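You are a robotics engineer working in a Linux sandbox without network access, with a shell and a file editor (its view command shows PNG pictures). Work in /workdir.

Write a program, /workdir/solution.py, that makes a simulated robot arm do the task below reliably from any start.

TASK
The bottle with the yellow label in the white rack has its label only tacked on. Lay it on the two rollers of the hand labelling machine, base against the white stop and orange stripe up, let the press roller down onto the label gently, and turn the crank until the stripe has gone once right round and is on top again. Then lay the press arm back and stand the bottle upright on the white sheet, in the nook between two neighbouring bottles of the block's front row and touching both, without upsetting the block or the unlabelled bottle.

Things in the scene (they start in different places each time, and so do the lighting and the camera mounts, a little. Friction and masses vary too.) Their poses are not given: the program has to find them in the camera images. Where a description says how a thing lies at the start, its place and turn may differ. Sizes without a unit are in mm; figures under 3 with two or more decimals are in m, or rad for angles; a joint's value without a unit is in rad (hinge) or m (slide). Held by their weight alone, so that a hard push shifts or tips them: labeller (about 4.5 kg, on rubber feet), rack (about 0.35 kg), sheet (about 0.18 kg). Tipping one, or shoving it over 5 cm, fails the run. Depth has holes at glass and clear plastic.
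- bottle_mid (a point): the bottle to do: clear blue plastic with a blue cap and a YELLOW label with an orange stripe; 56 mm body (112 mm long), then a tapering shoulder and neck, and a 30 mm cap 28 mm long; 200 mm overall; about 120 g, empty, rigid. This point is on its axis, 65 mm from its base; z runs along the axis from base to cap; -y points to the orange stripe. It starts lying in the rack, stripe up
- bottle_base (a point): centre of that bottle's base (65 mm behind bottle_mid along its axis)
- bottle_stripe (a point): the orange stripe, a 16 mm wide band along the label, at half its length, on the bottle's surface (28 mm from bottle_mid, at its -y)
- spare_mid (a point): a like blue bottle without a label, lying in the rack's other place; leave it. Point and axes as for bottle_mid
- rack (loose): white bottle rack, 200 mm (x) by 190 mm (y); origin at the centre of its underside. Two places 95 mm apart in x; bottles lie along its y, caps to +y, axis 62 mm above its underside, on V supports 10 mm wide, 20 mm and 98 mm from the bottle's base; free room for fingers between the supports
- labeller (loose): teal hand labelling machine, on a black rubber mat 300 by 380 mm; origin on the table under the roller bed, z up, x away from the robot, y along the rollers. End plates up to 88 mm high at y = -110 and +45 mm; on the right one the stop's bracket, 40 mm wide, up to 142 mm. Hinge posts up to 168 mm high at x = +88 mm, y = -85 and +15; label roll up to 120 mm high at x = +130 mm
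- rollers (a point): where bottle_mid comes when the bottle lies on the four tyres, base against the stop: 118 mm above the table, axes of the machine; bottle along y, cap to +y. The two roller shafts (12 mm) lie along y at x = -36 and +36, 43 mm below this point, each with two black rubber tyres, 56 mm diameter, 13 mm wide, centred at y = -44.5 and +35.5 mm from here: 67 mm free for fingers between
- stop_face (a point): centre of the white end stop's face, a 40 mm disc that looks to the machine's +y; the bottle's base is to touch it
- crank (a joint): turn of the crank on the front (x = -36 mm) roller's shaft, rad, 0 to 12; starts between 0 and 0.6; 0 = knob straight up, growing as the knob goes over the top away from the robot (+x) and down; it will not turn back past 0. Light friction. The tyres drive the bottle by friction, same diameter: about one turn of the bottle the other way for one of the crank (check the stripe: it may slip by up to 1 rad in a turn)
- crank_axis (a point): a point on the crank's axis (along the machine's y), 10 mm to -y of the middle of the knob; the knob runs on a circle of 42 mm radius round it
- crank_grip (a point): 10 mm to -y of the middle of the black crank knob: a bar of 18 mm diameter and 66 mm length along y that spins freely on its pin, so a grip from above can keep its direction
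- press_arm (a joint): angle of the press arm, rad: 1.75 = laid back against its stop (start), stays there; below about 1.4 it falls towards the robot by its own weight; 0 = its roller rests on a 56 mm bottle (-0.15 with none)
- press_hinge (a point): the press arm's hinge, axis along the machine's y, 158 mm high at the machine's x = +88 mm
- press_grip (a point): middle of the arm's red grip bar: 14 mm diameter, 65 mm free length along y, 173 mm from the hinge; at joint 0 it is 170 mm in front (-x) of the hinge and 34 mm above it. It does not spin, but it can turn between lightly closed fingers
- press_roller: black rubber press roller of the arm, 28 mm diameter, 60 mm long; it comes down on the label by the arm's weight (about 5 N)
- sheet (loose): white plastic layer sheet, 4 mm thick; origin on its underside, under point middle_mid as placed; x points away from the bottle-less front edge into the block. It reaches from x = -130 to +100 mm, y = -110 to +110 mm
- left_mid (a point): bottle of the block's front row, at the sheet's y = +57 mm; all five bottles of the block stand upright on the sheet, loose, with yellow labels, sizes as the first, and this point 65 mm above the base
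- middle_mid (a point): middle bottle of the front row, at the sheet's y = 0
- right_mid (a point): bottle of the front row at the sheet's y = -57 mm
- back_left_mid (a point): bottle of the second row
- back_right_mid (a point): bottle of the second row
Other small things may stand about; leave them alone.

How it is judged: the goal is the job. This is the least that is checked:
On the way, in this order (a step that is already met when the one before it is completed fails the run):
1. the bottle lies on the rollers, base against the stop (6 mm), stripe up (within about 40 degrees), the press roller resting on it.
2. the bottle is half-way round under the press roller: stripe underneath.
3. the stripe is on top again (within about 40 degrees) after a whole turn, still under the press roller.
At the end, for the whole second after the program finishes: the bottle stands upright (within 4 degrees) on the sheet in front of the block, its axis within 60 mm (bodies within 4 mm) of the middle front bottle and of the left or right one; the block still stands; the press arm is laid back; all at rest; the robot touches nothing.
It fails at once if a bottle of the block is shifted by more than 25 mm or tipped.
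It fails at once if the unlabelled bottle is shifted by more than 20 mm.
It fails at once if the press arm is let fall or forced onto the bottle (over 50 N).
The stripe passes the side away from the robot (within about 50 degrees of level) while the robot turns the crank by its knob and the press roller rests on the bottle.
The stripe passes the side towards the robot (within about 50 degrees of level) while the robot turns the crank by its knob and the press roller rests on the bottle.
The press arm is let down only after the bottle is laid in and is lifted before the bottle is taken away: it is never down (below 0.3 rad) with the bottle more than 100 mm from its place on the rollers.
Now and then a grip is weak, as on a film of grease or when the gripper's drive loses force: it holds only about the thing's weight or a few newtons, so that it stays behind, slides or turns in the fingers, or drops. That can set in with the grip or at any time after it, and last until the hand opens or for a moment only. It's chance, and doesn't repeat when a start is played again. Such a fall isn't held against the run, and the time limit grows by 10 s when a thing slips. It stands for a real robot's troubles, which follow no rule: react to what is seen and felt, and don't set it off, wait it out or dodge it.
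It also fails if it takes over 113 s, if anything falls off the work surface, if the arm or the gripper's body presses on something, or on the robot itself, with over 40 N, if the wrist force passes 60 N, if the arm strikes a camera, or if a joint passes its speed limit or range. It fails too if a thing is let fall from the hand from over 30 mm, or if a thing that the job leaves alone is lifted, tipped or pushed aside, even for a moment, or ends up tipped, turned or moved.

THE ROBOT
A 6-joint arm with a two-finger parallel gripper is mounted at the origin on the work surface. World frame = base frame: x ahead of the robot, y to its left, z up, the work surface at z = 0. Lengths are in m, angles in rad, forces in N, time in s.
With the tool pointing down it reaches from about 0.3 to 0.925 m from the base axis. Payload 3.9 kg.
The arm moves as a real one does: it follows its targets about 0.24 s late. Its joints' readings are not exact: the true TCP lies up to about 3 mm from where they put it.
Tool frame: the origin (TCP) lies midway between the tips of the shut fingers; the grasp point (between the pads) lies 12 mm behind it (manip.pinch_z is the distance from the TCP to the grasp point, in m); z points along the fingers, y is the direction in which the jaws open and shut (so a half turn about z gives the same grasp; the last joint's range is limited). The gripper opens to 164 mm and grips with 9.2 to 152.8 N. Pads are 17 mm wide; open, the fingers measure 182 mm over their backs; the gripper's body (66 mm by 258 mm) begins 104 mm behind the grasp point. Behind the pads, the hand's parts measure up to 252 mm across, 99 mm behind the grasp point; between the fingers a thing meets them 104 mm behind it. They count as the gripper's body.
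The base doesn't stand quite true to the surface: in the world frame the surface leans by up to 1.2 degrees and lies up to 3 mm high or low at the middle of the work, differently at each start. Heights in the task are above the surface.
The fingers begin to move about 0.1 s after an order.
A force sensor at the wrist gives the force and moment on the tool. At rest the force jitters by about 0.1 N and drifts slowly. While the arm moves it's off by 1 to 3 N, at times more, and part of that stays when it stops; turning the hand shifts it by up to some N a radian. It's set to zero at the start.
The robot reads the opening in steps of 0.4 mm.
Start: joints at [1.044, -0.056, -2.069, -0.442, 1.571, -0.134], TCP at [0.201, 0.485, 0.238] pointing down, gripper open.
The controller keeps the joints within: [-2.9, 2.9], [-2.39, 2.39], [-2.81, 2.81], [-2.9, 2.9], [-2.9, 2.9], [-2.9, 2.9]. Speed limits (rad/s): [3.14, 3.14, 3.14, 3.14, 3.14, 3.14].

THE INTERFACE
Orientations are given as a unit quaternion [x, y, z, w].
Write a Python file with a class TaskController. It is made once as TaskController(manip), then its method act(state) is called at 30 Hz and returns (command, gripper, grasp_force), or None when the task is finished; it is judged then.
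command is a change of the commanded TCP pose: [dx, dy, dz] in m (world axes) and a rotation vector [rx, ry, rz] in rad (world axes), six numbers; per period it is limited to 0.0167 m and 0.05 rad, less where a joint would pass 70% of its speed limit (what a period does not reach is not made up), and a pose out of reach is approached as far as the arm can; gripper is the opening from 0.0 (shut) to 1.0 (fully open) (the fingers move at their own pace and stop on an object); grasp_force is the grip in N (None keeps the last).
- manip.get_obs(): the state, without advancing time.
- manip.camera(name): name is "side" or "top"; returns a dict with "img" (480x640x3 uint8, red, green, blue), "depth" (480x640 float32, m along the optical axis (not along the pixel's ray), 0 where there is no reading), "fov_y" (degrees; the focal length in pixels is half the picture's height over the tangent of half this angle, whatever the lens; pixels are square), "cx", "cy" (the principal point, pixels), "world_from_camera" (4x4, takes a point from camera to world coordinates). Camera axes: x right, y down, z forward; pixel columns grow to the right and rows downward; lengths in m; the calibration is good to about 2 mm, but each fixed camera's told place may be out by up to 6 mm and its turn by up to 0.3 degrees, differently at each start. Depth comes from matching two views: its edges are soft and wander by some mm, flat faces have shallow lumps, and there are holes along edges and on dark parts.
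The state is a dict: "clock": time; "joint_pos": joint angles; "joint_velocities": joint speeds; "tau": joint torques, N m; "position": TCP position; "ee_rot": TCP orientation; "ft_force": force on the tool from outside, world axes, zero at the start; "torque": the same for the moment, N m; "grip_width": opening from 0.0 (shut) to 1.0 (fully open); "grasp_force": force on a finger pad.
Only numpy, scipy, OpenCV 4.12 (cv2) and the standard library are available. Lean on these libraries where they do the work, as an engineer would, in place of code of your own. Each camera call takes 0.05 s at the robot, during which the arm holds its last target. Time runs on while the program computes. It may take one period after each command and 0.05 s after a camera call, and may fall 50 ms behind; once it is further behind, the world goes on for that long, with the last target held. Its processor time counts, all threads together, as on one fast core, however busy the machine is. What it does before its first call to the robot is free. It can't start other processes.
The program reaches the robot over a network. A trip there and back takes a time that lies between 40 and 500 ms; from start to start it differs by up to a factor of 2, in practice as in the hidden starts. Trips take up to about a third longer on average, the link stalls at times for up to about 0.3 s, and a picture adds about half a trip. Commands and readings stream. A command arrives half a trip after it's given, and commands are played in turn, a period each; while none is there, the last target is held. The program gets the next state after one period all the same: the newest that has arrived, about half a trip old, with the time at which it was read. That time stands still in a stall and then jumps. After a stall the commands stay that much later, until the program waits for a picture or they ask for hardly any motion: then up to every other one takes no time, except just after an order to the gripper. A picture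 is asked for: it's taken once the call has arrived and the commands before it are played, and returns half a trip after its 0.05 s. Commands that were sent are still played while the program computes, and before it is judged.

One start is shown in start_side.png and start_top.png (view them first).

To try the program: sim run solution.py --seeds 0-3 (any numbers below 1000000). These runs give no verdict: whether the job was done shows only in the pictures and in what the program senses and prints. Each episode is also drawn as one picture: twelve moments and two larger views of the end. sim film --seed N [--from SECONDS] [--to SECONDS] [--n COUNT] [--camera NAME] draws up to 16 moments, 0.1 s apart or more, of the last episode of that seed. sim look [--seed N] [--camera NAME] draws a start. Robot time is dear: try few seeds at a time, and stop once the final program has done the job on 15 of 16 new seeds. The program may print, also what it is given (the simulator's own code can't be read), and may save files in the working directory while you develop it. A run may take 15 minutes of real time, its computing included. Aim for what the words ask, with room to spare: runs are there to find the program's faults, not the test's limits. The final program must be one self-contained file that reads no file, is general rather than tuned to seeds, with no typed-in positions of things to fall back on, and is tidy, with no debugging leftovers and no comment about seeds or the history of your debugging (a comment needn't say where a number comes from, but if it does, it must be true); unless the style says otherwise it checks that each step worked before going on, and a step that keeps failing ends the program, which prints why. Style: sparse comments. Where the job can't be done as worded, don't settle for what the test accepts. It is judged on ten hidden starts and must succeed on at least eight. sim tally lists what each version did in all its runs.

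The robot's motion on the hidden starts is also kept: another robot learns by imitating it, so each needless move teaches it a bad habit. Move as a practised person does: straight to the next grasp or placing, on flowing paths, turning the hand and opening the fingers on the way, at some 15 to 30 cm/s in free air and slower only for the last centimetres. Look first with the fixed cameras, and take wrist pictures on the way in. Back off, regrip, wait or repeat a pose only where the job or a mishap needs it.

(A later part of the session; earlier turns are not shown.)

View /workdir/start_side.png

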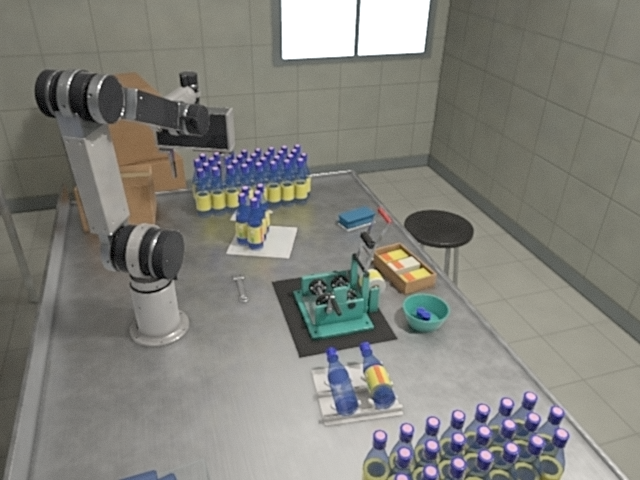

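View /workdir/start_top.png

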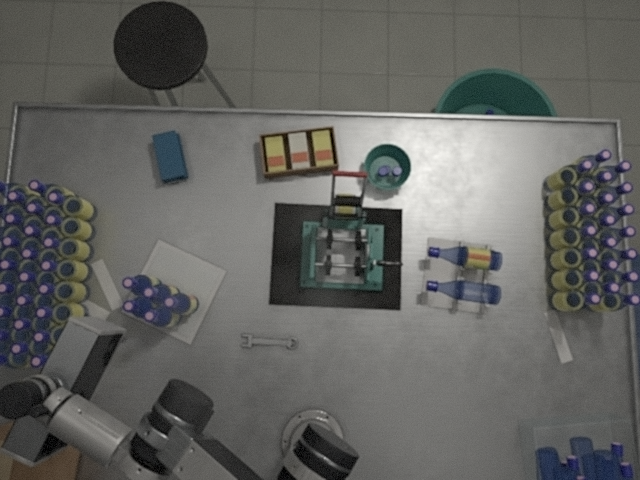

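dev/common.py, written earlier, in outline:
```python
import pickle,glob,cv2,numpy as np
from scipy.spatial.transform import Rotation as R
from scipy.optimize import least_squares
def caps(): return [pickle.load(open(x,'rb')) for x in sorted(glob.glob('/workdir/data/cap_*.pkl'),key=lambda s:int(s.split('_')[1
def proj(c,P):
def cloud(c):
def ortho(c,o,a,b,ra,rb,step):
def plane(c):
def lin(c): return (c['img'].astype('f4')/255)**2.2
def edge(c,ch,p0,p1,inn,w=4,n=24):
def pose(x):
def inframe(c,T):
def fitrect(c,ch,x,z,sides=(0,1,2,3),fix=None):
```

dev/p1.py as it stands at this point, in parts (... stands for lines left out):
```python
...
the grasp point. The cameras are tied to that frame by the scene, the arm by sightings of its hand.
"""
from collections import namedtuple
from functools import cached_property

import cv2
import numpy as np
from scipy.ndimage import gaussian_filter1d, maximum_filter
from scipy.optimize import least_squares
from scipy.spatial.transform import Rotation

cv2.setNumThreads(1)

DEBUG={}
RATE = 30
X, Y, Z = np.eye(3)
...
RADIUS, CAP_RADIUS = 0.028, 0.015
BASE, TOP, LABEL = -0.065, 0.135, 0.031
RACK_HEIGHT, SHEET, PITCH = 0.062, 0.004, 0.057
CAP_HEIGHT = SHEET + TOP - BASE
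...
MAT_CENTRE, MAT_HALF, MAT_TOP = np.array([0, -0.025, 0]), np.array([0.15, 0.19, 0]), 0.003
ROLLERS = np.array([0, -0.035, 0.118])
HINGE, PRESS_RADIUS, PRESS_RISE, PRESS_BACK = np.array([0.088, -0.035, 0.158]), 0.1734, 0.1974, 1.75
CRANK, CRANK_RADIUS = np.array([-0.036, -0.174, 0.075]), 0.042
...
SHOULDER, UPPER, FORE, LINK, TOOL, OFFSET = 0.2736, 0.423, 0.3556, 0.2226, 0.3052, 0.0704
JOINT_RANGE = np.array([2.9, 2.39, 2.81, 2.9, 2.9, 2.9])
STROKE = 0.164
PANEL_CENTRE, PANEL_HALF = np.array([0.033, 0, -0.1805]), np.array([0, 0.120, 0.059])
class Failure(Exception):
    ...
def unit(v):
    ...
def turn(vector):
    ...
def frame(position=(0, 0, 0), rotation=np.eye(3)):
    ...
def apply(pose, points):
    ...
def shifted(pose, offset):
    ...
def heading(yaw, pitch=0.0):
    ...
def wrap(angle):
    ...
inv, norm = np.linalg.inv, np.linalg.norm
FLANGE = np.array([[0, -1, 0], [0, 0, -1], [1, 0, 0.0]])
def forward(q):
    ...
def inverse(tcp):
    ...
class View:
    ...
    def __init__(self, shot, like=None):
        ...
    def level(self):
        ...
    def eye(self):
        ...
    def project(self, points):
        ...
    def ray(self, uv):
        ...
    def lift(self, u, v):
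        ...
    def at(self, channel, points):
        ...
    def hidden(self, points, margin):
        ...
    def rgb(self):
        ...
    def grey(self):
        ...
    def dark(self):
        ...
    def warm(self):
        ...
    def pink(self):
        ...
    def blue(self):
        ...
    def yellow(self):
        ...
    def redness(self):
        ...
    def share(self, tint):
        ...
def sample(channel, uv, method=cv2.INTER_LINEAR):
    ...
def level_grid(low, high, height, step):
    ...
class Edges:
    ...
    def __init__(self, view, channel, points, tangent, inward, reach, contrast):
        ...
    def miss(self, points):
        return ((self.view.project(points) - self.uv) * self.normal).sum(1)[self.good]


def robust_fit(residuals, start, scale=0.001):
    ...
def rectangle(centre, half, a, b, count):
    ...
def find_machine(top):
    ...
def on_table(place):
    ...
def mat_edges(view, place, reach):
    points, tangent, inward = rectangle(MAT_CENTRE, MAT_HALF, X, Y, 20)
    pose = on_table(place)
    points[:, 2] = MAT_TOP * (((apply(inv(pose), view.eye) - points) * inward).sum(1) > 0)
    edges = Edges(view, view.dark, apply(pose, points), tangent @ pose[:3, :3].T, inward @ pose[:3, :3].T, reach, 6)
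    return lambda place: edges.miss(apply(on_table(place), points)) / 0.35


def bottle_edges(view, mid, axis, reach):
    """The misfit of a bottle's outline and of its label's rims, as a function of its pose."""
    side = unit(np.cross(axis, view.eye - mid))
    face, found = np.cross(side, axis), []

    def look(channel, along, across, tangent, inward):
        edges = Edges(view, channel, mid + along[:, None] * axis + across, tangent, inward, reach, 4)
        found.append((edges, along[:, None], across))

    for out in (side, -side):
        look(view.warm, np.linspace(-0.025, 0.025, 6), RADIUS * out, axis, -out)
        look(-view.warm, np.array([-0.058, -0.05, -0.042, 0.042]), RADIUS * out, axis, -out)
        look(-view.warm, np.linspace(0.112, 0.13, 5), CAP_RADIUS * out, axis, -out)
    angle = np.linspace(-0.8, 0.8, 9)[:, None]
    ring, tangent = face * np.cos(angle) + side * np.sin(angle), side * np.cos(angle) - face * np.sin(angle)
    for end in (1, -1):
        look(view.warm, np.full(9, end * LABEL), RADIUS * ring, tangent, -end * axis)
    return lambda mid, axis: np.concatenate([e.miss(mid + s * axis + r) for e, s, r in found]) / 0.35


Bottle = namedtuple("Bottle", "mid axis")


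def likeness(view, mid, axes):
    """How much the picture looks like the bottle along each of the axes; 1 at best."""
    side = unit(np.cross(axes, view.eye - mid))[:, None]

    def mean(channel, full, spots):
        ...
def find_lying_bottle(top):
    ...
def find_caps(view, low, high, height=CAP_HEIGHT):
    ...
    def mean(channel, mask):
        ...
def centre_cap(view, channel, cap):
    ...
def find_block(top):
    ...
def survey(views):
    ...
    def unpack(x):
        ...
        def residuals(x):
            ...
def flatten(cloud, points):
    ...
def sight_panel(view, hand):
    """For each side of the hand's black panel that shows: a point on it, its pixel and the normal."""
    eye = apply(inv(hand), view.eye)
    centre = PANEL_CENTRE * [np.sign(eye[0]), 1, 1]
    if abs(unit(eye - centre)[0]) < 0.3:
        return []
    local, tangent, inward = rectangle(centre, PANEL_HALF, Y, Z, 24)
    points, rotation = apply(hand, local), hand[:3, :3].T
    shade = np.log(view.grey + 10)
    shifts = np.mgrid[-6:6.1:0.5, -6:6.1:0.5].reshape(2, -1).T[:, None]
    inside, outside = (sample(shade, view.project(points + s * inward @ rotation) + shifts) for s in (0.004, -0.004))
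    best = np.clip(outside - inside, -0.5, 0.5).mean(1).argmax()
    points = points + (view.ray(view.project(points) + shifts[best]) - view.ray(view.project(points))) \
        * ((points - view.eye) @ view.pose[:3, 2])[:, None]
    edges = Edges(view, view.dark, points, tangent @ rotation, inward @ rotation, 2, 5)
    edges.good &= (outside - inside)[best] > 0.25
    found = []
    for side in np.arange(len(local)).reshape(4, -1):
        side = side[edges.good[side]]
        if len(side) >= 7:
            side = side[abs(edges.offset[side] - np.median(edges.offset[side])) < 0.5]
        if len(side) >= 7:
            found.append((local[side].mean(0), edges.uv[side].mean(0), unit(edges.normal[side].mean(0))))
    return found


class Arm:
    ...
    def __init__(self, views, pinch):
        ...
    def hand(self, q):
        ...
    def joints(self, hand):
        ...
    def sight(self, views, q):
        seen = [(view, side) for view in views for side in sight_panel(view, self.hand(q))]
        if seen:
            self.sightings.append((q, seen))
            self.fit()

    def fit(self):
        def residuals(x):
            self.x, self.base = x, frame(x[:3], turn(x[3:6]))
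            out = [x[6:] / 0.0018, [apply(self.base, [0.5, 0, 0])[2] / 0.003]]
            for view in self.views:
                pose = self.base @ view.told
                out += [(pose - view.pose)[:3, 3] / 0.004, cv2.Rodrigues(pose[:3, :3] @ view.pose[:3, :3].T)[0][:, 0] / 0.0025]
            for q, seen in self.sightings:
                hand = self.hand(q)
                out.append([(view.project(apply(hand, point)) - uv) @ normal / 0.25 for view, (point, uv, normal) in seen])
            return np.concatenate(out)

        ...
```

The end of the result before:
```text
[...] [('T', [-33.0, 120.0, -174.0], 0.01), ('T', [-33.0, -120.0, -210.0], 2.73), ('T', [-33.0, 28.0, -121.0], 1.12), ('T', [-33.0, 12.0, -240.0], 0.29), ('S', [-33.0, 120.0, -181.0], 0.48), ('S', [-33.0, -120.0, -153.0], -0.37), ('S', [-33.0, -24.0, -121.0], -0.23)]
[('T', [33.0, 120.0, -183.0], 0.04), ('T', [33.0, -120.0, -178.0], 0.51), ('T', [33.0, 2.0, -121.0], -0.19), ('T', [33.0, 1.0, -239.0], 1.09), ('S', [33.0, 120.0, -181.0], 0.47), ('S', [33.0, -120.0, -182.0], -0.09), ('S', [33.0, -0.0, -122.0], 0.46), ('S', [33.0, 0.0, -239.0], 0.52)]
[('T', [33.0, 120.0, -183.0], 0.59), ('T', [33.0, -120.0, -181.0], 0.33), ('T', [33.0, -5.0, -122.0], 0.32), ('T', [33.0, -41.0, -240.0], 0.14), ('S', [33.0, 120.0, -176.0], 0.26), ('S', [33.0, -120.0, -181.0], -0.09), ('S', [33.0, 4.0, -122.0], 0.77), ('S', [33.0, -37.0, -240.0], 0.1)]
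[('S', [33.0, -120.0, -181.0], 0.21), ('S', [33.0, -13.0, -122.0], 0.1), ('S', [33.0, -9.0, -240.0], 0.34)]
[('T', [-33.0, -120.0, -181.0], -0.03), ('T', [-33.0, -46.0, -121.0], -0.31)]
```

```bash
cd /workdir; cat > dev/t4.py <<'E'
from common import *
from p1 import *
D=caps()
for n in('top','side'):
  ks=[]
  for d in D:
    g=(d[n+'0']['img'].astype('f4').mean(2)+d[n+'1']['img'].astype('f4').mean(2))/2
    c=np.array([d[n+'0']['cx'],d[n+'0']['cy']]);F=240/np.tan(np.radians(d[n+'0']['fov_y'])/2)
    G=np.log(g+10);E=cv2.Canny(cv2.GaussianBlur(g,(0,0),1).astype('u1'),8,20)
    L=cv2.HoughLinesP(E,1,np.pi/720,120,minLineLength=260,maxLineGap=25);lines=[]
    for l in L[:,0].astype(float):
        a,b=l[:2],l[2:];t=unit(b-a);nn=np.array([-t[1],t[0]]);m=int(norm(b-a)/10)
        u=a+np.linspace(.03,.97,m)[:,None]*(b-a);s=np.arange(-3,3.01,.1)
        pr=sum(sample(G,u[:,None]+s[:,None]*nn+k*t,cv2.INTER_CUBIC) for k in range(-4,5))/9;dd=pr[:,15:]-pr[:,:-15];dd*=np.sign(dd[:,15:30].mean())
        o=s[7:-8][dd.argmax(1)];x=np.linspace(-1,1,m);p=np.polyfit(x,o,2);r=o-np.polyval(p,x)
        dist=((a+b)/2-c)@nn
        if r.std()<.15 and abs(dist)>90:
            k=p[0]/(dist*(norm(b-a)*.47/F)**2);lines.append((k,abs(dist)*norm(b-a)**2))
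    if lines: lines=np.array(lines);ks.append((round(np.average(lines[:,0],weights=lines[:,1]**2),4),len(lines),round(lines[:,0].std(),4)))
  print(n,np.array(ks).T)
o=[]
for d in D[:8]:
    V=[View(d['top0']),View(d['side0'])];survey(V);A=Arm(V,.0115);h=A.hand(d['st']['joint_pos'])
    im=cv2.resize(V[0].image[300:480,0:150,::-1],None,fx=3,fy=3,interpolation=cv2.INTER_CUBIC)
    for sx in(1,-1):
        P=apply(h,PANEL_CENTRE*[sx,1,1]+PANEL_HALF*np.array([[0,1,1],[0,1,-1],[0,-1,-1],[0,-1,1]]))
        cv2.polylines(im,[(((V[0].project(P)-[0,300]+.5)*3-.5)*16).astype('i4')],True,(0,0,255),1,cv2.LINE_AA,4)
    o.append(im)
cv2.imwrite('pics/st.png',np.vstack([np.hstack(o[:4]),np.hstack(o[4:])]))
E
OPENBLAS_NUM_THREADS=1 python3 dev/t4.py
```

View /workdir/pics/st.png

```text
top [[ 0.0003 -0.0076 -0.0005 -0.0017  0.0234 -0.0451 -0.0026 -0.0758 -0.0025]
 [ 2.      1.      2.      2.      1.      1.      1.      1.      1.    ]
 [ 0.0034  0.      0.0023  0.0087  0.      0.      0.      0.      0.    ]]
side [[ 0.0014  0.0006  0.0053  0.0058 -0.003  -0.0067 -0.0004 -0.0081  0.0009 -0.0052  0.003   0.0019 -0.0087]
 [ 4.      3.      1.      2.      4.      1.      4.      2.      1.      4.      5.      1.      4.    ]
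 [ 0.0016  0.0013  0.      0.0001  0.0034  0.      0.005   0.0018  0.      0.0099  0.0241  0.      0.0035]]
```

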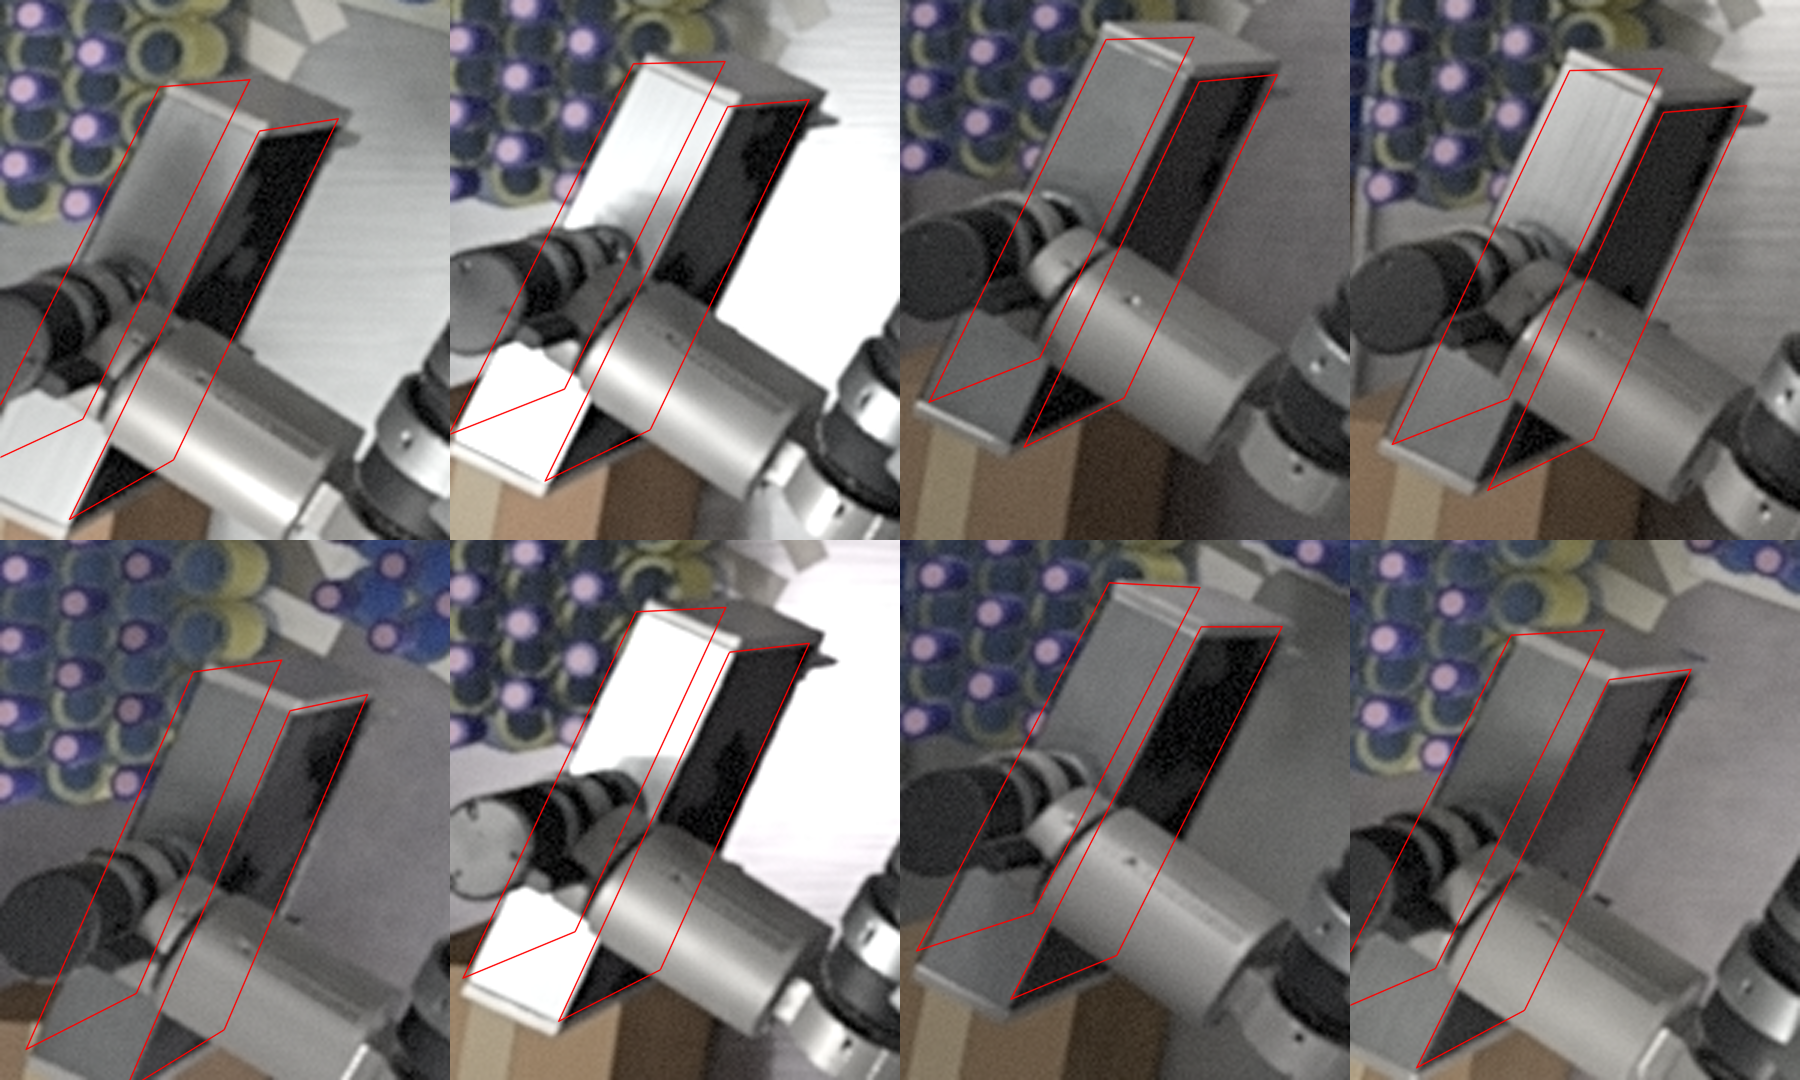

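```bash
cd /workdir; python3 - <<'E'
s=open('dev/p1.py').read()
s=s.replace("from scipy.ndimage import","from scipy.interpolate import BSpline\nfrom scipy.ndimage import")
a=s.index('def bottle_edges');b=s.index('Bottle = namedtuple')
s=s[:a]+'''def bottle_edges(view, mid, axis, reach):
    """The misfit of a bottle's outline and label rims, as a function of its pose.

    Opposite edges are taken in pairs, so that blur cancels."""
    side = unit(np.cross(axis, view.eye - mid))
    angle = np.linspace(-0.8, 0.8, 9)[:, None]
    face = np.cross(side, axis)
    ring, tangent = face * np.cos(angle) + side * np.sin(angle), side * np.cos(angle) - face * np.sin(angle)

    def look(channel, along, across, tangent, inward):
        along = np.array(along)[:, None]
        edges = Edges(view, channel, mid + along * axis + across, tangent, inward, reach, 3)
        return edges.good, lambda mid, axis: edges.miss(mid + along * axis + across)

    pairs = [[look(view.warm, [s * LABEL] * 9, RADIUS * ring, tangent, -s * axis) for s in (1, -1)]]
    for along, radius in (([-0.058, -0.052, -0.046, -0.04, 0.04, 0.045], RADIUS), (np.linspace(0.112, 0.13, 6), CAP_RADIUS)):
        pairs.append([look(-view.warm, along, s * radius * side, axis, -s * side) for s in (1, -1)])
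    return lambda *pose: np.concatenate([(a(*pose) - b(*pose))[good & also] for (good, a), (also, b) in pairs]) / 0.7


'''+s[b:]
s=s.replace("* self.normal).sum(1)[self.good]","* self.normal).sum(1)").replace("edges.miss(apply(on_table(place), points)) / 0.35","edges.miss(apply(on_table(place), points))[edges.good] / 0.35")
s=s.replace("if abs(unit(eye - centre)[0]) < 0.3:","if abs(unit(eye - centre)[0]) < 0.55:").replace("Edges(view, view.dark, points, tangent @ rotation, inward @ rotation, 2, 5)","Edges(view, -view.grey, points, tangent @ rotation, inward @ rotation, 1.5, 12)")
s=s.replace("""        seen = [(view, side) for view in views for side in sight_panel(view, self.hand(q))]
        if seen:
            self.sightings.append((q, seen))
            self.fit()
""","""        for view in views:
            sides = sight_panel(view, self.hand(q))
            if len(sides) > 1:
                self.sightings.append((view, q, *map(np.array, zip(*sides))))
        self.fit()
""").replace("""            for q, seen in self.sightings:
                hand = self.hand(q)
                out.append([(view.project(apply(hand, point)) - uv) @ normal / 0.25 for view, (point, uv, normal) in seen])
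""","""            for view, q, points, uv, normal in self.sightings:
                miss = ((view.project(apply(self.hand(q), points)) - uv) * normal).sum(1)
                out.append((miss - 0.6 * miss.mean()) / 0.2)  # blur moves all sides alike
""")
open('dev/p1.py','w').write(s)
E
cat > dev/p2.py <<'E'


def fit_bottle(views, bottle, lean=0.02):
    """Refine a pose; height and slope (rad) are trusted to within `lean`."""
    across = unit(np.cross(bottle.axis, Z))
    spread, x = np.array([0.02, 0.02, lean / 10, 0.1, lean]), np.zeros(5)

    def posed(x):
        return Bottle(bottle.mid + x[:3], unit(bottle.axis + x[3] * across + x[4] * np.cross(across, bottle.axis)))

    for reach in (5, 2.5):
        outlines = [bottle_edges(view, *posed(x), reach) for view in views]
        x = robust_fit(lambda x: np.concatenate([x / spread] + [o(*posed(x)) for o in outlines]), x)
    return posed(x)


def stripe_scores(views, bottle, angles, press_down):
    """Evidence for the stripe being at each angle, from the top towards the bottle's right."""
    around = np.radians(np.arange(0, 360, 4))
    right = unit(np.cross(bottle.axis, Z))
    normal = np.outer(np.sin(around), right) + np.outer(np.cos(around), np.cross(right, bottle.axis))
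    points = bottle.mid + RADIUS * normal[:, None] + np.outer(np.linspace(-0.026, 0.026, 14), bottle.axis)
    votes = np.zeros(len(around))
    for view in views:
        facing = np.clip(normal @ unit(view.eye - bottle.mid) - 0.3, 0, 0.4)
        label = (view.at(view.yellow, points) > 0.15) & (view.at(view.grey, points) > 65)
        hue = view.at(view.redness, points) / np.maximum(view.at(view.yellow, points), 0.15)
        votes += facing * (np.clip((hue - 0.33) / 0.2, -1, 1) * label).sum(1)
    return (abs(wrap(around - np.reshape(angles, (-1, 1)))) < 0.26) @ votes


def press_bar(angle):
    return HINGE + PRESS_RADIUS * np.array([-np.cos(angle + PRESS_RISE), 0, np.sin(angle + PRESS_RISE)])


def knob(angle):
    return CRANK + CRANK_RADIUS * np.array([np.sin(angle), 0, np.cos(angle)])


def find_press(views, machine):
    """The press arm's angle, by its red bar; None if that is hidden."""
    angles = np.arange(-0.2, 1.85, 0.01)
    points = apply(machine, np.array([press_bar(a) for a in angles])[:, None] + np.outer(np.linspace(-0.035, 0.035, 15), Y))
    red = [np.clip(v.at(v.redness, points) - np.maximum(0, v.at(v.yellow, points) - 0.3), 0, 0.5).mean(1) for v in views]
    score = sum(red)
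    return angles[score.argmax()] if score.max() > 0.15 else None


def find_knob(views, machine, angles):
    """Which of the crank angles fits the pictures best: the knob covers the teal plate and stands out in depth."""
    centres = np.array([knob(a) for a in angles])[:, None] * [1, 0, 1]
    score = np.zeros(len(angles))
    for view in views:
        side = unit(np.cross(Y, apply(inv(machine), view.eye) - CRANK))
        line = centres + np.outer(np.linspace(-0.192, -0.134, 16), Y)
        teal = -view.pink
        on, off = (np.mean([view.at(teal, apply(machine, line + s * side)) for s in (w, -w)], 0) for w in (0.005, 0.014))
        score += (off - on).mean(1)
    return angles[score.argmax()]


# -------------------------------------------------------------------- motion

def spline(poses, values, count):
    """Positions, rotations and values along the smooth curve that has `poses` for its control points."""
    poses = np.array(poses)
    quats = Rotation.from_matrix(poses[:, :3, :3]).as_quat()
    quats[1:] *= np.cumprod(np.sign((quats[1:] * quats[:-1]).sum(1)))[:, None]
    degree = min(2, len(poses) - 1)
    knots = np.r_[[0] * degree, np.linspace(0, 1, len(poses) - degree + 1), [1] * degree]
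    curve = BSpline(knots, np.c_[poses[:, :3, 3], quats, values], degree)(np.linspace(0, 1, count))
    return curve[:, :3], unit(curve[:, 3:7]), curve[:, 7]


def timed(poses, speeds):
    """One pose per period along that curve, from rest to rest."""
    positions, quats, limit = spline(poses, speeds, 40 * len(poses))
    steps = np.diff(np.c_[positions, 2 * TURN_LEVER * quats], axis=0)
    lengths = norm(steps, axis=1) + 1e-9
    bend = norm(np.diff(steps / lengths[:, None], axis=0), axis=1) / lengths[1:] + 1e-6
    squared = np.r_[0, np.minimum(limit[1:-1] ** 2, np.maximum(ACCELERATION / bend, 1e-4)), 0]
    gain = 2 * ACCELERATION * np.r_[0, np.cumsum(lengths)]
    speed = np.sqrt(np.maximum(0, np.minimum(np.minimum.accumulate(squared - gain) + gain,
                                             np.minimum.accumulate((squared + gain)[::-1])[::-1] - gain)))
    times = np.r_[0, np.cumsum(2 * lengths / (speed[1:] + speed[:-1] + 1e-6))]
    ticks = np.arange(-3, times[-1] * RATE + 5) / RATE
    track = np.array([np.interp(ticks, times, column) for column in np.c_[positions, quats].T]).T
    track = gaussian_filter1d(track, 1.6, axis=0, mode="nearest", radius=4)
    return [frame(p, r) for p, r in zip(track[:, :3], Rotation.from_quat(track[:, 3:]).as_matrix())]


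TURN_LEVER, ACCELERATION = 0.23, 0.55
FAST, BRISK, SLOW, CREEP = 0.28, 0.14, 0.05, 0.015
MARGIN = 0.025
LEAN, HOLD_AT = np.radians(46), 0.005
BOTTLE_GRIP, LIGHT_GRIP = 20, 9.5

HAND_BALLS = np.array([[0, y, z, 0.033] for y in np.linspace(-0.104, 0.104, 7) for z in (-0.124, -0.17, -0.215)]
                      + [[x, y, -0.105, 0.008] for x in (-0.026, 0.026) for y in (-0.122, 0.122)]
                      + [[0, 0, z, 0.045] for z in (-0.27, -0.33)])
MACHINE_BOXES = np.array([[[-0.10, -0.16, 0], [0.10, 0.08, 0.103]], [[-0.02, -0.118, 0], [0.02, -0.1, 0.142]],
                          [[-0.087, -0.2, 0], [0.015, -0.12, 0.126]], [[0.076, -0.095, 0], [0.175, 0.025, 0.168]]])
PRESS_BOX = np.array([[-0.178, -0.04, -0.014], [0, 0.04, 0.042]])


def box_distance(points, box):
    beyond = abs(points - box.mean(0)) - (box[1] - box[0]) / 2
    return norm(np.maximum(beyond, 0), axis=-1) + np.minimum(beyond.max(-1), 0)


def grasp_pose(point, fingers, jaws):
    return frame(point, np.c_[np.cross(jaws, fingers), jaws, fingers])


def bottle_frame(bottle, jaws):
    """The bottle's pose with y as near as can be to `jaws`."""
    x = unit(np.cross(jaws, bottle.axis))
    return frame(bottle.mid, np.c_[x, np.cross(bottle.axis, x), bottle.axis])


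class Mishap(Exception):
    """A step went wrong and may be tried again."""


class TaskController:
    def __init__(self, manip):
        self.manip, self.job = manip, self.run()
        self.opening, self.grip = STROKE, BOTTLE_GRIP
        self.held, self.gauge = None, None

    def act(self, state):
        self.state = state
        try:
            return next(self.job), self.opening / STROKE, self.grip
        except StopIteration:
            print("done")
        except (Failure, Mishap) as why:
            print("stopped:", why)
        return None

    # ---- senses

    @property
    def width(self):
        return self.state["grip_width"] * STROKE

    @property
    def force(self):
        return np.array(self.state["ft_force"])

    @property
    def hand(self):
        """Where the hand is."""
        return self.arm.hand(self.state["joint_pos"])

    @property
    def aim(self):
        """Where the hand has been sent."""
        return self.arm.hand(inverse(self.target))

    def look(self, cameras=("top", "side"), settle=0.3):
        yield from self.wait(settle)
        views = [View(self.manip.camera(name), self.cameras[name]) for name in cameras]
        self.state = self.manip.get_obs()
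        self.arm.sight(views, self.state["joint_pos"])
        return views

    # ---- moves

    def wait(self, seconds):
        for _ in range(round(seconds * RATE)):
            yield np.zeros(6)

    def move(self, poses, speeds, opening=None, until=None):
        """Follow the curve; the fingers go to `opening` on the way. True if `until` cut it short."""
        track = timed([self.aim, *poses], [speeds[0], *speeds])
        for i, pose in enumerate(track):
            if self.gauge and not self.gauge[0] < self.width < self.gauge[1]:
                raise Mishap("it slipped from the fingers")
            if until and until():
                return True
            if opening and i == len(track) // 3:
                self.opening = opening
            last, self.target = self.target, forward(self.arm.joints(pose))
            yield np.r_[(self.target - last)[:3, 3], cv2.Rodrigues(self.target[:3, :3] @ last[:3, :3].T)[0][:, 0]]
        return False

    def clearance(self, positions, rotations):
        """For each pose, how far each ball that stands for the arm, the hand or its load is from harm."""
        reach = max(self.opening, self.width) / 2 + 0.006
        balls = np.vstack([HAND_BALLS, [[0, y, z, 0.011] for y in (reach, -reach) for z in (0.002, -0.035, -0.07)]])
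        if self.held is not None:
            body = [(-0.04, 0.031), (-0.005, 0.028), (0.03, 0.028), (0.075, 0.022), (0.12, 0.018)]
            balls = np.vstack([balls, [[*apply(self.held, Z * along), radius] for along, radius in body]])
        fingers = rotations[:, :, 2]
        wrist = positions - TOOL * fingers - self.arm.pinch[2, 3] * fingers
        swing = np.arctan2(wrist[:, 1], wrist[:, 0]) - np.arcsin(OFFSET / np.maximum(norm(wrist[:, :2], axis=1), 0.1))
        left = np.c_[-np.sin(swing), np.cos(swing), 0 * swing]
        link = unit(np.cross(fingers, left))
        arm = np.stack([wrist - along * link - aside * left for along, aside in
                        ((0.08, 0), (0.15, 0), (LINK, 0), (LINK, 0.06), (LINK, 0.12))], 1)
        points = np.concatenate([positions[:, None] + balls[:, :3] @ rotations.transpose(0, 2, 1), arm], 1)
        radii = np.r_[balls[:, 3], 0.042, 0.042, 0.055, 0.055, 0.055]
        local = apply(inv(self.machine), points)
        gaps = [points[..., 2], box_distance((local - HINGE) @ turn(Y * self.press), PRESS_BOX),
                np.maximum(norm(points[..., :2], axis=2) - 0.075, points[..., 2] - 0.35)]
        gaps += [box_distance(local, box) for box in MACHINE_BOXES]
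        gaps += [box_distance(apply(inv(pose), points), box) for pose, box in self.obstacles]
        span = norm(arm[:, 2] - OFFSET * left - Z * SHOULDER, axis=1)
        return np.c_[np.min(gaps, 0) - radii, span - 0.16, UPPER + FORE - span]

    def route(self, first, last):
        """The shortest of a family of detours between two poses that keeps clear of things."""
        joints = self.arm.joints(first[-1]), self.arm.joints(last[0])
        ends = first[-1][:3, 3], last[0][:3, 3]
        shares = np.array([[0.3], [0.7]])
        turns = [self.arm.hand(joints[0] + share * (joints[1] - joints[0]))[:3, :3] for share in shares]
        line = ends[0] + shares * (ends[1] - ends[0])
        inward = -unit(line * [1, 1, 0])
        options = [line + np.outer(weight, Z) * rise + np.array(weight)[:, None] * inward * pull
                   for weight in ([1, 1], [1, 0.4], [0.4, 1]) for rise in (0.015, 0.05, 0.1, 0.16, 0.24) for pull in (0, 0.05, 0.1, 0.16, 0.24)]
        options.sort(key=lambda vias: norm(np.diff([ends[0], *vias, ends[1]], axis=0), axis=1).sum())
        best = -np.inf, None
        for vias in options:
            poses = [*first, *map(frame, vias, turns), *last]
            positions, quats, _ = spline(poses, np.zeros(len(poses)), 48)
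            gaps = self.clearance(positions, Rotation.from_quat(quats).as_matrix())
            travelled = np.r_[0, np.cumsum(norm(np.diff(positions, axis=0), axis=1))][:, None]
            needed = np.minimum(gaps[0] + 0.1 * travelled, gaps[-1] + 0.1 * (travelled[-1] - travelled)) - 0.012
            spare = (gaps - np.minimum(needed, MARGIN)).min()
            best = max(best, (spare, poses), key=lambda option: option[0])
            if spare >= 0:
                break
        print('route', round(best[0], 4), [i for i, o in enumerate(options) if o is vias])
        if best[0] < -0.02:
            raise Failure("no clear way for the arm")
        return best[1]

    def travel(self, leave, arrive, speeds, opening=None, until=None):
        """Back out by the offset `leave`, cross over and come in through the poses `arrive`."""
        aim = self.aim
        poses = self.route([aim, shifted(aim, np.multiply(leave, 0.5)), shifted(aim, leave)], arrive)
        return (yield from self.move(poses[1:], [BRISK, FAST, FAST, FAST, *speeds], opening, until))

    def close(self, size, grip):
        self.opening, self.grip = 0.0, grip
        yield from self.wait(0.4)
        for _ in range(RATE):
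            if self.width < size + 0.003:
                break
            yield np.zeros(6)
        yield from self.wait(0.1)
        self.gauge = size - 0.004, size + 0.008

    def release(self, opening):
        self.opening, self.held, self.gauge = opening, None, None
        yield from self.wait(0.3)

    def at_machine(self, point):
        """The hand pointing down at a point of the machine, jaws across its shafts."""
        return self.machine @ grasp_pose(point, -Z, -X)

    # ---- the job

    def run(self):
        views = [View(self.manip.camera(name)) for name in ("top", "side")]
        self.cameras = dict(zip(("top", "side"), views))
        self.target = forward(self.state["joint_pos"])
        place, bottle = survey(views)
        self.machine, self.press = on_table(place), PRESS_BACK
        self.arm = Arm(views, self.manip.pinch_z)
        self.arm.sight(views, self.state["joint_pos"])
        self.row, self.front = find_block(views[0])
        self.obstacles = [(bottle_frame(bottle, Z), np.array([[-0.14, -0.06, -0.08], [0.14, 0.028, 0.135]])),
                          (frame(self.row[1] * [1, 1, 0], np.c_[self.front, np.cross(Z, self.front), Z]),
                           np.array([[-0.078, -0.085, 0], [0.028, 0.085, CAP_HEIGHT]]))]
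        A = np.radians(np.arange(-180, 180, 2))
        print('stripe0', np.degrees(A[stripe_scores(views, bottle, A, False).argmax()]), 'press', find_press(views, self.machine))
        self.crank = find_knob(views, self.machine, np.arange(-0.1, 0.75, 0.02))
        print('knob', self.crank, find_knob(views, self.machine, np.arange(0, 6.28, 0.02)))
        yield from self.pick(bottle, 0.02 * Z)
        yield from self.lay_in()
        yield from self.swing_press(0)
        yield from self.turn_crank()
        yield from self.swing_press(PRESS_BACK)
        yield from self.pick(self.bottle, 0.04 * Z)
        yield from self.stand()

    def pick(self, bottle, leave):
        def grasp(bottle):
            jaws = unit(np.cross(Z, bottle.axis))
            return grasp_pose(bottle.mid + HOLD_AT * bottle.axis, -np.sin(LEAN) * bottle.axis - np.cos(LEAN) * np.cross(bottle.axis, jaws), jaws)

        pose = grasp(bottle)
        out = 0.3 * bottle.axis + Z
        yield from self.travel(leave, [shifted(pose, out * d) for d in (0.09, 0.04, 0)], [FAST, BRISK, SLOW], 0.084)
        views = yield from self.look()
        print('hand err', (self.hand - pose)[:3, 3] * 1000)
        seen = fit_bottle(views, bottle)
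        print('bottle', (seen.mid - bottle.mid) * 1000, seen.axis - bottle.axis)
        self.target = forward(self.state["joint_pos"])
        yield from self.move([grasp(bottle)], [SLOW])
        yield from self.close(2 * RADIUS, BOTTLE_GRIP)
        self.held = inv(self.aim) @ bottle_frame(bottle, self.aim[:3, 1])

    def lay_in(self):
        rest = self.machine @ bottle_frame(Bottle(ROLLERS, Y), -X) @ inv(self.held)
        steps = [(0, 0.03, 0.09), (0, 0.012, 0.035), (0, 0.008, 0.006), (0, 0.004, 0.0005), (0, -0.001, 0)]
        yield from self.travel(0.07 * Z, [shifted(rest, self.machine[:3, :3] @ s) for s in steps], [FAST, BRISK, SLOW, CREEP, CREEP])
        yield from self.wait(0.6)
        yield from self.release(0.08)
        views = yield from self.look(settle=0.1)
        print('hand err', (self.hand - rest)[:3, 3] * 1000)
        self.bottle = fit_bottle(views, Bottle(apply(self.machine, ROLLERS), self.machine[:3, 1]))
        print('laid', (apply(inv(self.machine), self.bottle.mid) - ROLLERS) * 1000, self.bottle.axis @ self.machine[:3, :3])
        A = np.radians(np.arange(-180, 180, 2))
        print('stripe1', np.degrees(A[stripe_scores(views, self.bottle, A, False).argmax()]))

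    def swing_press(self, goal):
        bar = self.at_machine(press_bar(self.press))
        yield from self.travel(-0.05 * self.aim[:3, 2], [shifted(bar, Z * d) for d in (0.06, 0.025, 0)], [FAST, BRISK, SLOW], 0.04)
        yield from self.wait(0.1)
        yield from self.close(0.014, LIGHT_GRIP)
        angles = np.linspace(self.press, goal, 40)[1:]
        yield from self.move([self.at_machine(press_bar(a)) for a in angles], np.clip(CREEP + 0.6 * abs(angles - goal), 0, 0.17))
        yield from self.wait(0.6)
        yield from self.release(0.04)
        self.press = goal
        views = yield from self.look(settle=0)
        print('press', find_press(views, self.machine), 'knob', find_knob(views, self.machine, np.arange(0, 6.28, 0.02)))

    def turn_crank(self):
        pose = self.at_machine(knob(self.crank))
        yield from self.travel(0.05 * Z, [shifted(pose, Z * d) for d in (0.06, 0.025, 0)], [FAST, BRISK, SLOW], 0.045)
        yield from self.wait(0.1)
        yield from self.close(0.018, LIGHT_GRIP)
        for by in (4.2, 1.0, 0.55, 0.55, 0.3):
            angles = np.linspace(self.crank, self.crank + by, 3 + int(by / 0.1))[1:]
            yield from self.move([self.at_machine(knob(a)) for a in angles], np.full(len(angles), 0.07))
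            self.crank += by
            views = yield from self.look()
            A = np.radians(np.arange(-180, 180, 2))
            sc = stripe_scores(views, self.bottle, A, True)
            print('stripe', np.degrees(A[sc.argmax()]), sc.max())
        yield from self.release(0.045)

    def stand(self):
        a, b = self.row[:2]
        nook = (a + b) / 2 * [1, 1, 0] + self.front * np.sqrt(4 * RADIUS**2 - norm(a - b) ** 2 / 4) + Z * (SHEET - BASE)
        rest = bottle_frame(Bottle(nook, Z), np.cross(self.front, Z)) @ inv(self.held)
        steps = [(0.09, 0.08), (0.04, 0.03), (0.015, 0.003)]
        yield from self.travel(0.08 * Z + 0.03 * self.machine[:3, 1], [shifted(rest, self.front * f + Z * z) for f, z in steps], [FAST, BRISK, SLOW])
        views = yield from self.look()
        expected = apply(self.hand @ self.held, Z * TOP)
        cap = centre_cap(views[0], views[0].pink, expected)
        print('cap off', (cap - expected) * 1000, 'hand', (self.hand[:3, 3] - rest[:3, 3] - self.front * 0.015) * 1000)
        self.target = forward(self.state["joint_pos"])
        rest = shifted(rest, expected - cap)
        yield from self.move([shifted(rest, 0.002 * Z), shifted(rest, 0.001 * Z - 0.0005 * self.front), shifted(rest, - 0.0005 * self.front)], [0.03, CREEP, CREEP])
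        yield from self.wait(0.6)
        yield from self.release(0.074)
        views = yield from self.look(settle=0.1)
        top = views[0]
        row = np.array([centre_cap(top, top.pink, c) for c in self.row])
        cap = centre_cap(top, top.pink, nook * [1, 1, 0] + Z * CAP_HEIGHT)
        print('gaps', norm(row - cap, axis=1) * 1000, 'moved', norm(row - self.row, axis=1) * 1000)
        yield from self.move([shifted(self.aim, 0.09 * self.front + 0.06 * Z)], [BRISK])
        yield from self.look()
E
cat > dev/logger.py <<'E'


import pickle as _pk, os as _os, time as _tm
np.set_printoptions(precision=3, suppress=True, linewidth=160)
_Base = TaskController
class _Manip:
    def __init__(s, m, o): s.m, s.o, s.pinch_z = m, o, m.pinch_z
    def get_obs(s): return s.m.get_obs()
    def camera(s, n):
        c = s.m.camera(n); s.o._pics.append((n, len(s.o._log), c, s.m.get_obs())); return c
class TaskController(_Base):
    def __init__(s, manip):
        s._log, s._pics, s._cpu = [], [], []
        _Base.__init__(s, _Manip(manip, s))
    def act(s, state):
        t = _tm.process_time()
        try: out = _Base.act(s, state)
        except Exception:
            import traceback; print(traceback.format_exc()); out = None
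        g, names = s.job, []
        while g is not None and hasattr(g, 'gi_code'): names.append(g.gi_code.co_name); g = g.gi_yieldfrom
        if hasattr(s, 'arm'):
            s._log.append(dict(state, hand=s.arm.hand(state['joint_pos']), target=s.target.copy(), opening=s.opening, grip=s.grip, step='/'.join(names[1:]), cpu=_tm.process_time() - t))
        if out is None:
            key = '%.0f' % (abs(s._pics[0][2]['world_from_camera'][:3, 3]) @ [1e3, 1e5, 1e6])
            _pk.dump(dict(log=s._log, pics=s._pics, machine=getattr(s, 'machine', None)), open('/workdir/data/run_%s.pkl' % key, 'wb'))
            print('log', key)
        return out
E
cat dev/p1.py dev/p2.py > dev/sol.py; cat > dev/t5.py <<'E'
from common import *
from sol import *
import sol,time
class M:
    pinch_z=.0115
    def camera(s,n): return s.d[n+'0']
    def get_obs(s): return s.c.state
for d in caps():
    m=M();m.d=d;c=TaskController(m);m.c=c;st=dict(d['st']);n=0;Q=[];t0=time.process_time()
    def look(cameras=None,settle=0):
        yield from c.wait(settle)
        return list(c.cameras.values())
    c.look=look;sol.fit_bottle=lambda v,b,*a:b
    out=[];sol.print=lambda *a:out.append(a) if a[0] in('route','stopped:','knob','stripe0') else None
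    while True:
        r=c.act(st)
        if r is None: break
        n+=1;st['joint_pos']=inverse(c.target);Q.append(st['joint_pos']);st['grip_width']=(c.opening or (sum(c.gauge)/2-.002 if c.gauge else 0))/STROKE
        assert norm(r[0][:3])<.0167 and norm(r[0][3:])<.05
    Q=np.array(Q);print(round(n/30,1),Q.min(0).round(1),Q.max(0).round(1),(abs(np.diff(Q,axis=0)).max()*30).round(2),round(time.process_time()-t0,1));print('    ',*[' '.join(str(np.round(x,3)) if not isinstance(x,(str,list,Exception,type(None))) else str(x) for x in o).replace('route','|') for o in out])
E
OPENBLAS_NUM_THREADS=1 python3 dev/t5.py
```

```text
6.6 [-0.3 -0.6 -2.5 -1.5  0.8 -0.1] [ 1.   0.8 -2.  -0.3  1.6  1.4] 0.74 1.3
     stripe0 -2.0 press 1.76 knob 0.36 0.36 | 0.007 [17] | 0.004 [35] stopped: it slipped from the fingers
6.8 [-0.7 -0.9 -2.7 -2.4  1.1 -0.1] [ 1.   1.1 -2.  -0.2  1.6  0.6] 1.46 1.5
     stripe0 2.0 press 1.76 knob 0.18 0.18 | -0.002 [74] | 0.006 [42] stopped: it slipped from the fingers
6.5 [-0.4 -0.6 -2.6 -1.9  0.8 -0.1] [ 1.   0.9 -2.  -0.4  1.6  1.1] 0.87 1.5
     stripe0 2.0 press 1.77 knob 0.26 0.26 | 0.012 [15] | 0.002 [17] stopped: it slipped from the fingers
6.9 [-0.5 -0.6 -2.6 -1.3  0.8 -0.1] [ 1.   0.7 -2.  -0.3  1.6  1.5] 0.6 1.3
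     stripe0 2.0 press 1.74 knob 0.24 4.62 | 0.008 [0] | 0.001 [31] stopped: it slipped from the fingers
6.3 [-0.3 -0.6 -2.6 -1.7  0.8 -0.1] [ 1.   0.6 -2.  -0.1  1.6  1.6] 0.91 1.1
     stripe0 2.0 press 1.75 knob 0.58 0.58 | 0.003 [14] | 0.001 [25] stopped: it slipped from the fingers
6.6 [-0.4 -0.6 -2.6 -1.3  0.8 -0.1] [ 1.   0.6 -2.  -0.3  1.6  1.6] 0.64 1.3
     stripe0 2.0 press 1.75 knob 0.2 0.2 | 0.009 [3] | 0.006 [31] stopped: it slipped from the fingers
6.8 [-0.5 -0.5 -2.6 -1.5  0.8 -0.1] [ 1.   0.8 -2.  -0.4  1.6  1.3] 0.69 1.2
     stripe0 -6.0 press 1.75 knob 0.1 0.1 | 0.001 [2] | 0.001 [41] stopped: it slipped from the fingers
6.6 [-0.4 -0.7 -2.7 -2.4  0.9 -0.1] [ 1.   1.  -1.9  0.1  1.6  0.8] 1.51 1.3
     stripe0 2.0 press 1.77 knob 0.3 0.3 | -0.001 [74] | 0.007 [50] stopped: it slipped from the fingers
6.9 [-0.4 -0.7 -2.4 -1.4  0.8 -0.1] [ 1.   0.8 -2.  -0.2  1.6  1.4] 0.81 1.2
     stripe0 2.0 press 1.74 knob 0.36 0.36 | 0.004 [35] | 0.0 [53] stopped: it slipped from the fingers
6.6 [-0.3 -0.6 -2.6 -1.7  0.8 -0.1] [ 1.   0.9 -2.  -0.4  1.6  1.1] 0.79 1.3
     stripe0 -2.0 press 1.75 knob 0.06 0.06 | 0.005 [16] | 0.011 [36] stopped: it slipped from the fingers
Traceback (most recent call last):
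  File "/workdir/dev/t5.py", line 20, in <module>
    Q=np.array(Q);print(round(n/30,1),Q.min(0).round(1),Q.max(0).round(1),(abs(np.diff(Q,axis=0)).max()*30).round(2),round(time.process_time()-t0,1));print('    ',*[' '.join(str(np.round(x,3)) if not isinstance(x,(str,list,Exception,type(None))) else str(x) for x in o).replace('route','|') for o in out])
                                      ~~~~~^^^
ValueError: zero-size array to reduction operation minimum which has no identity
```

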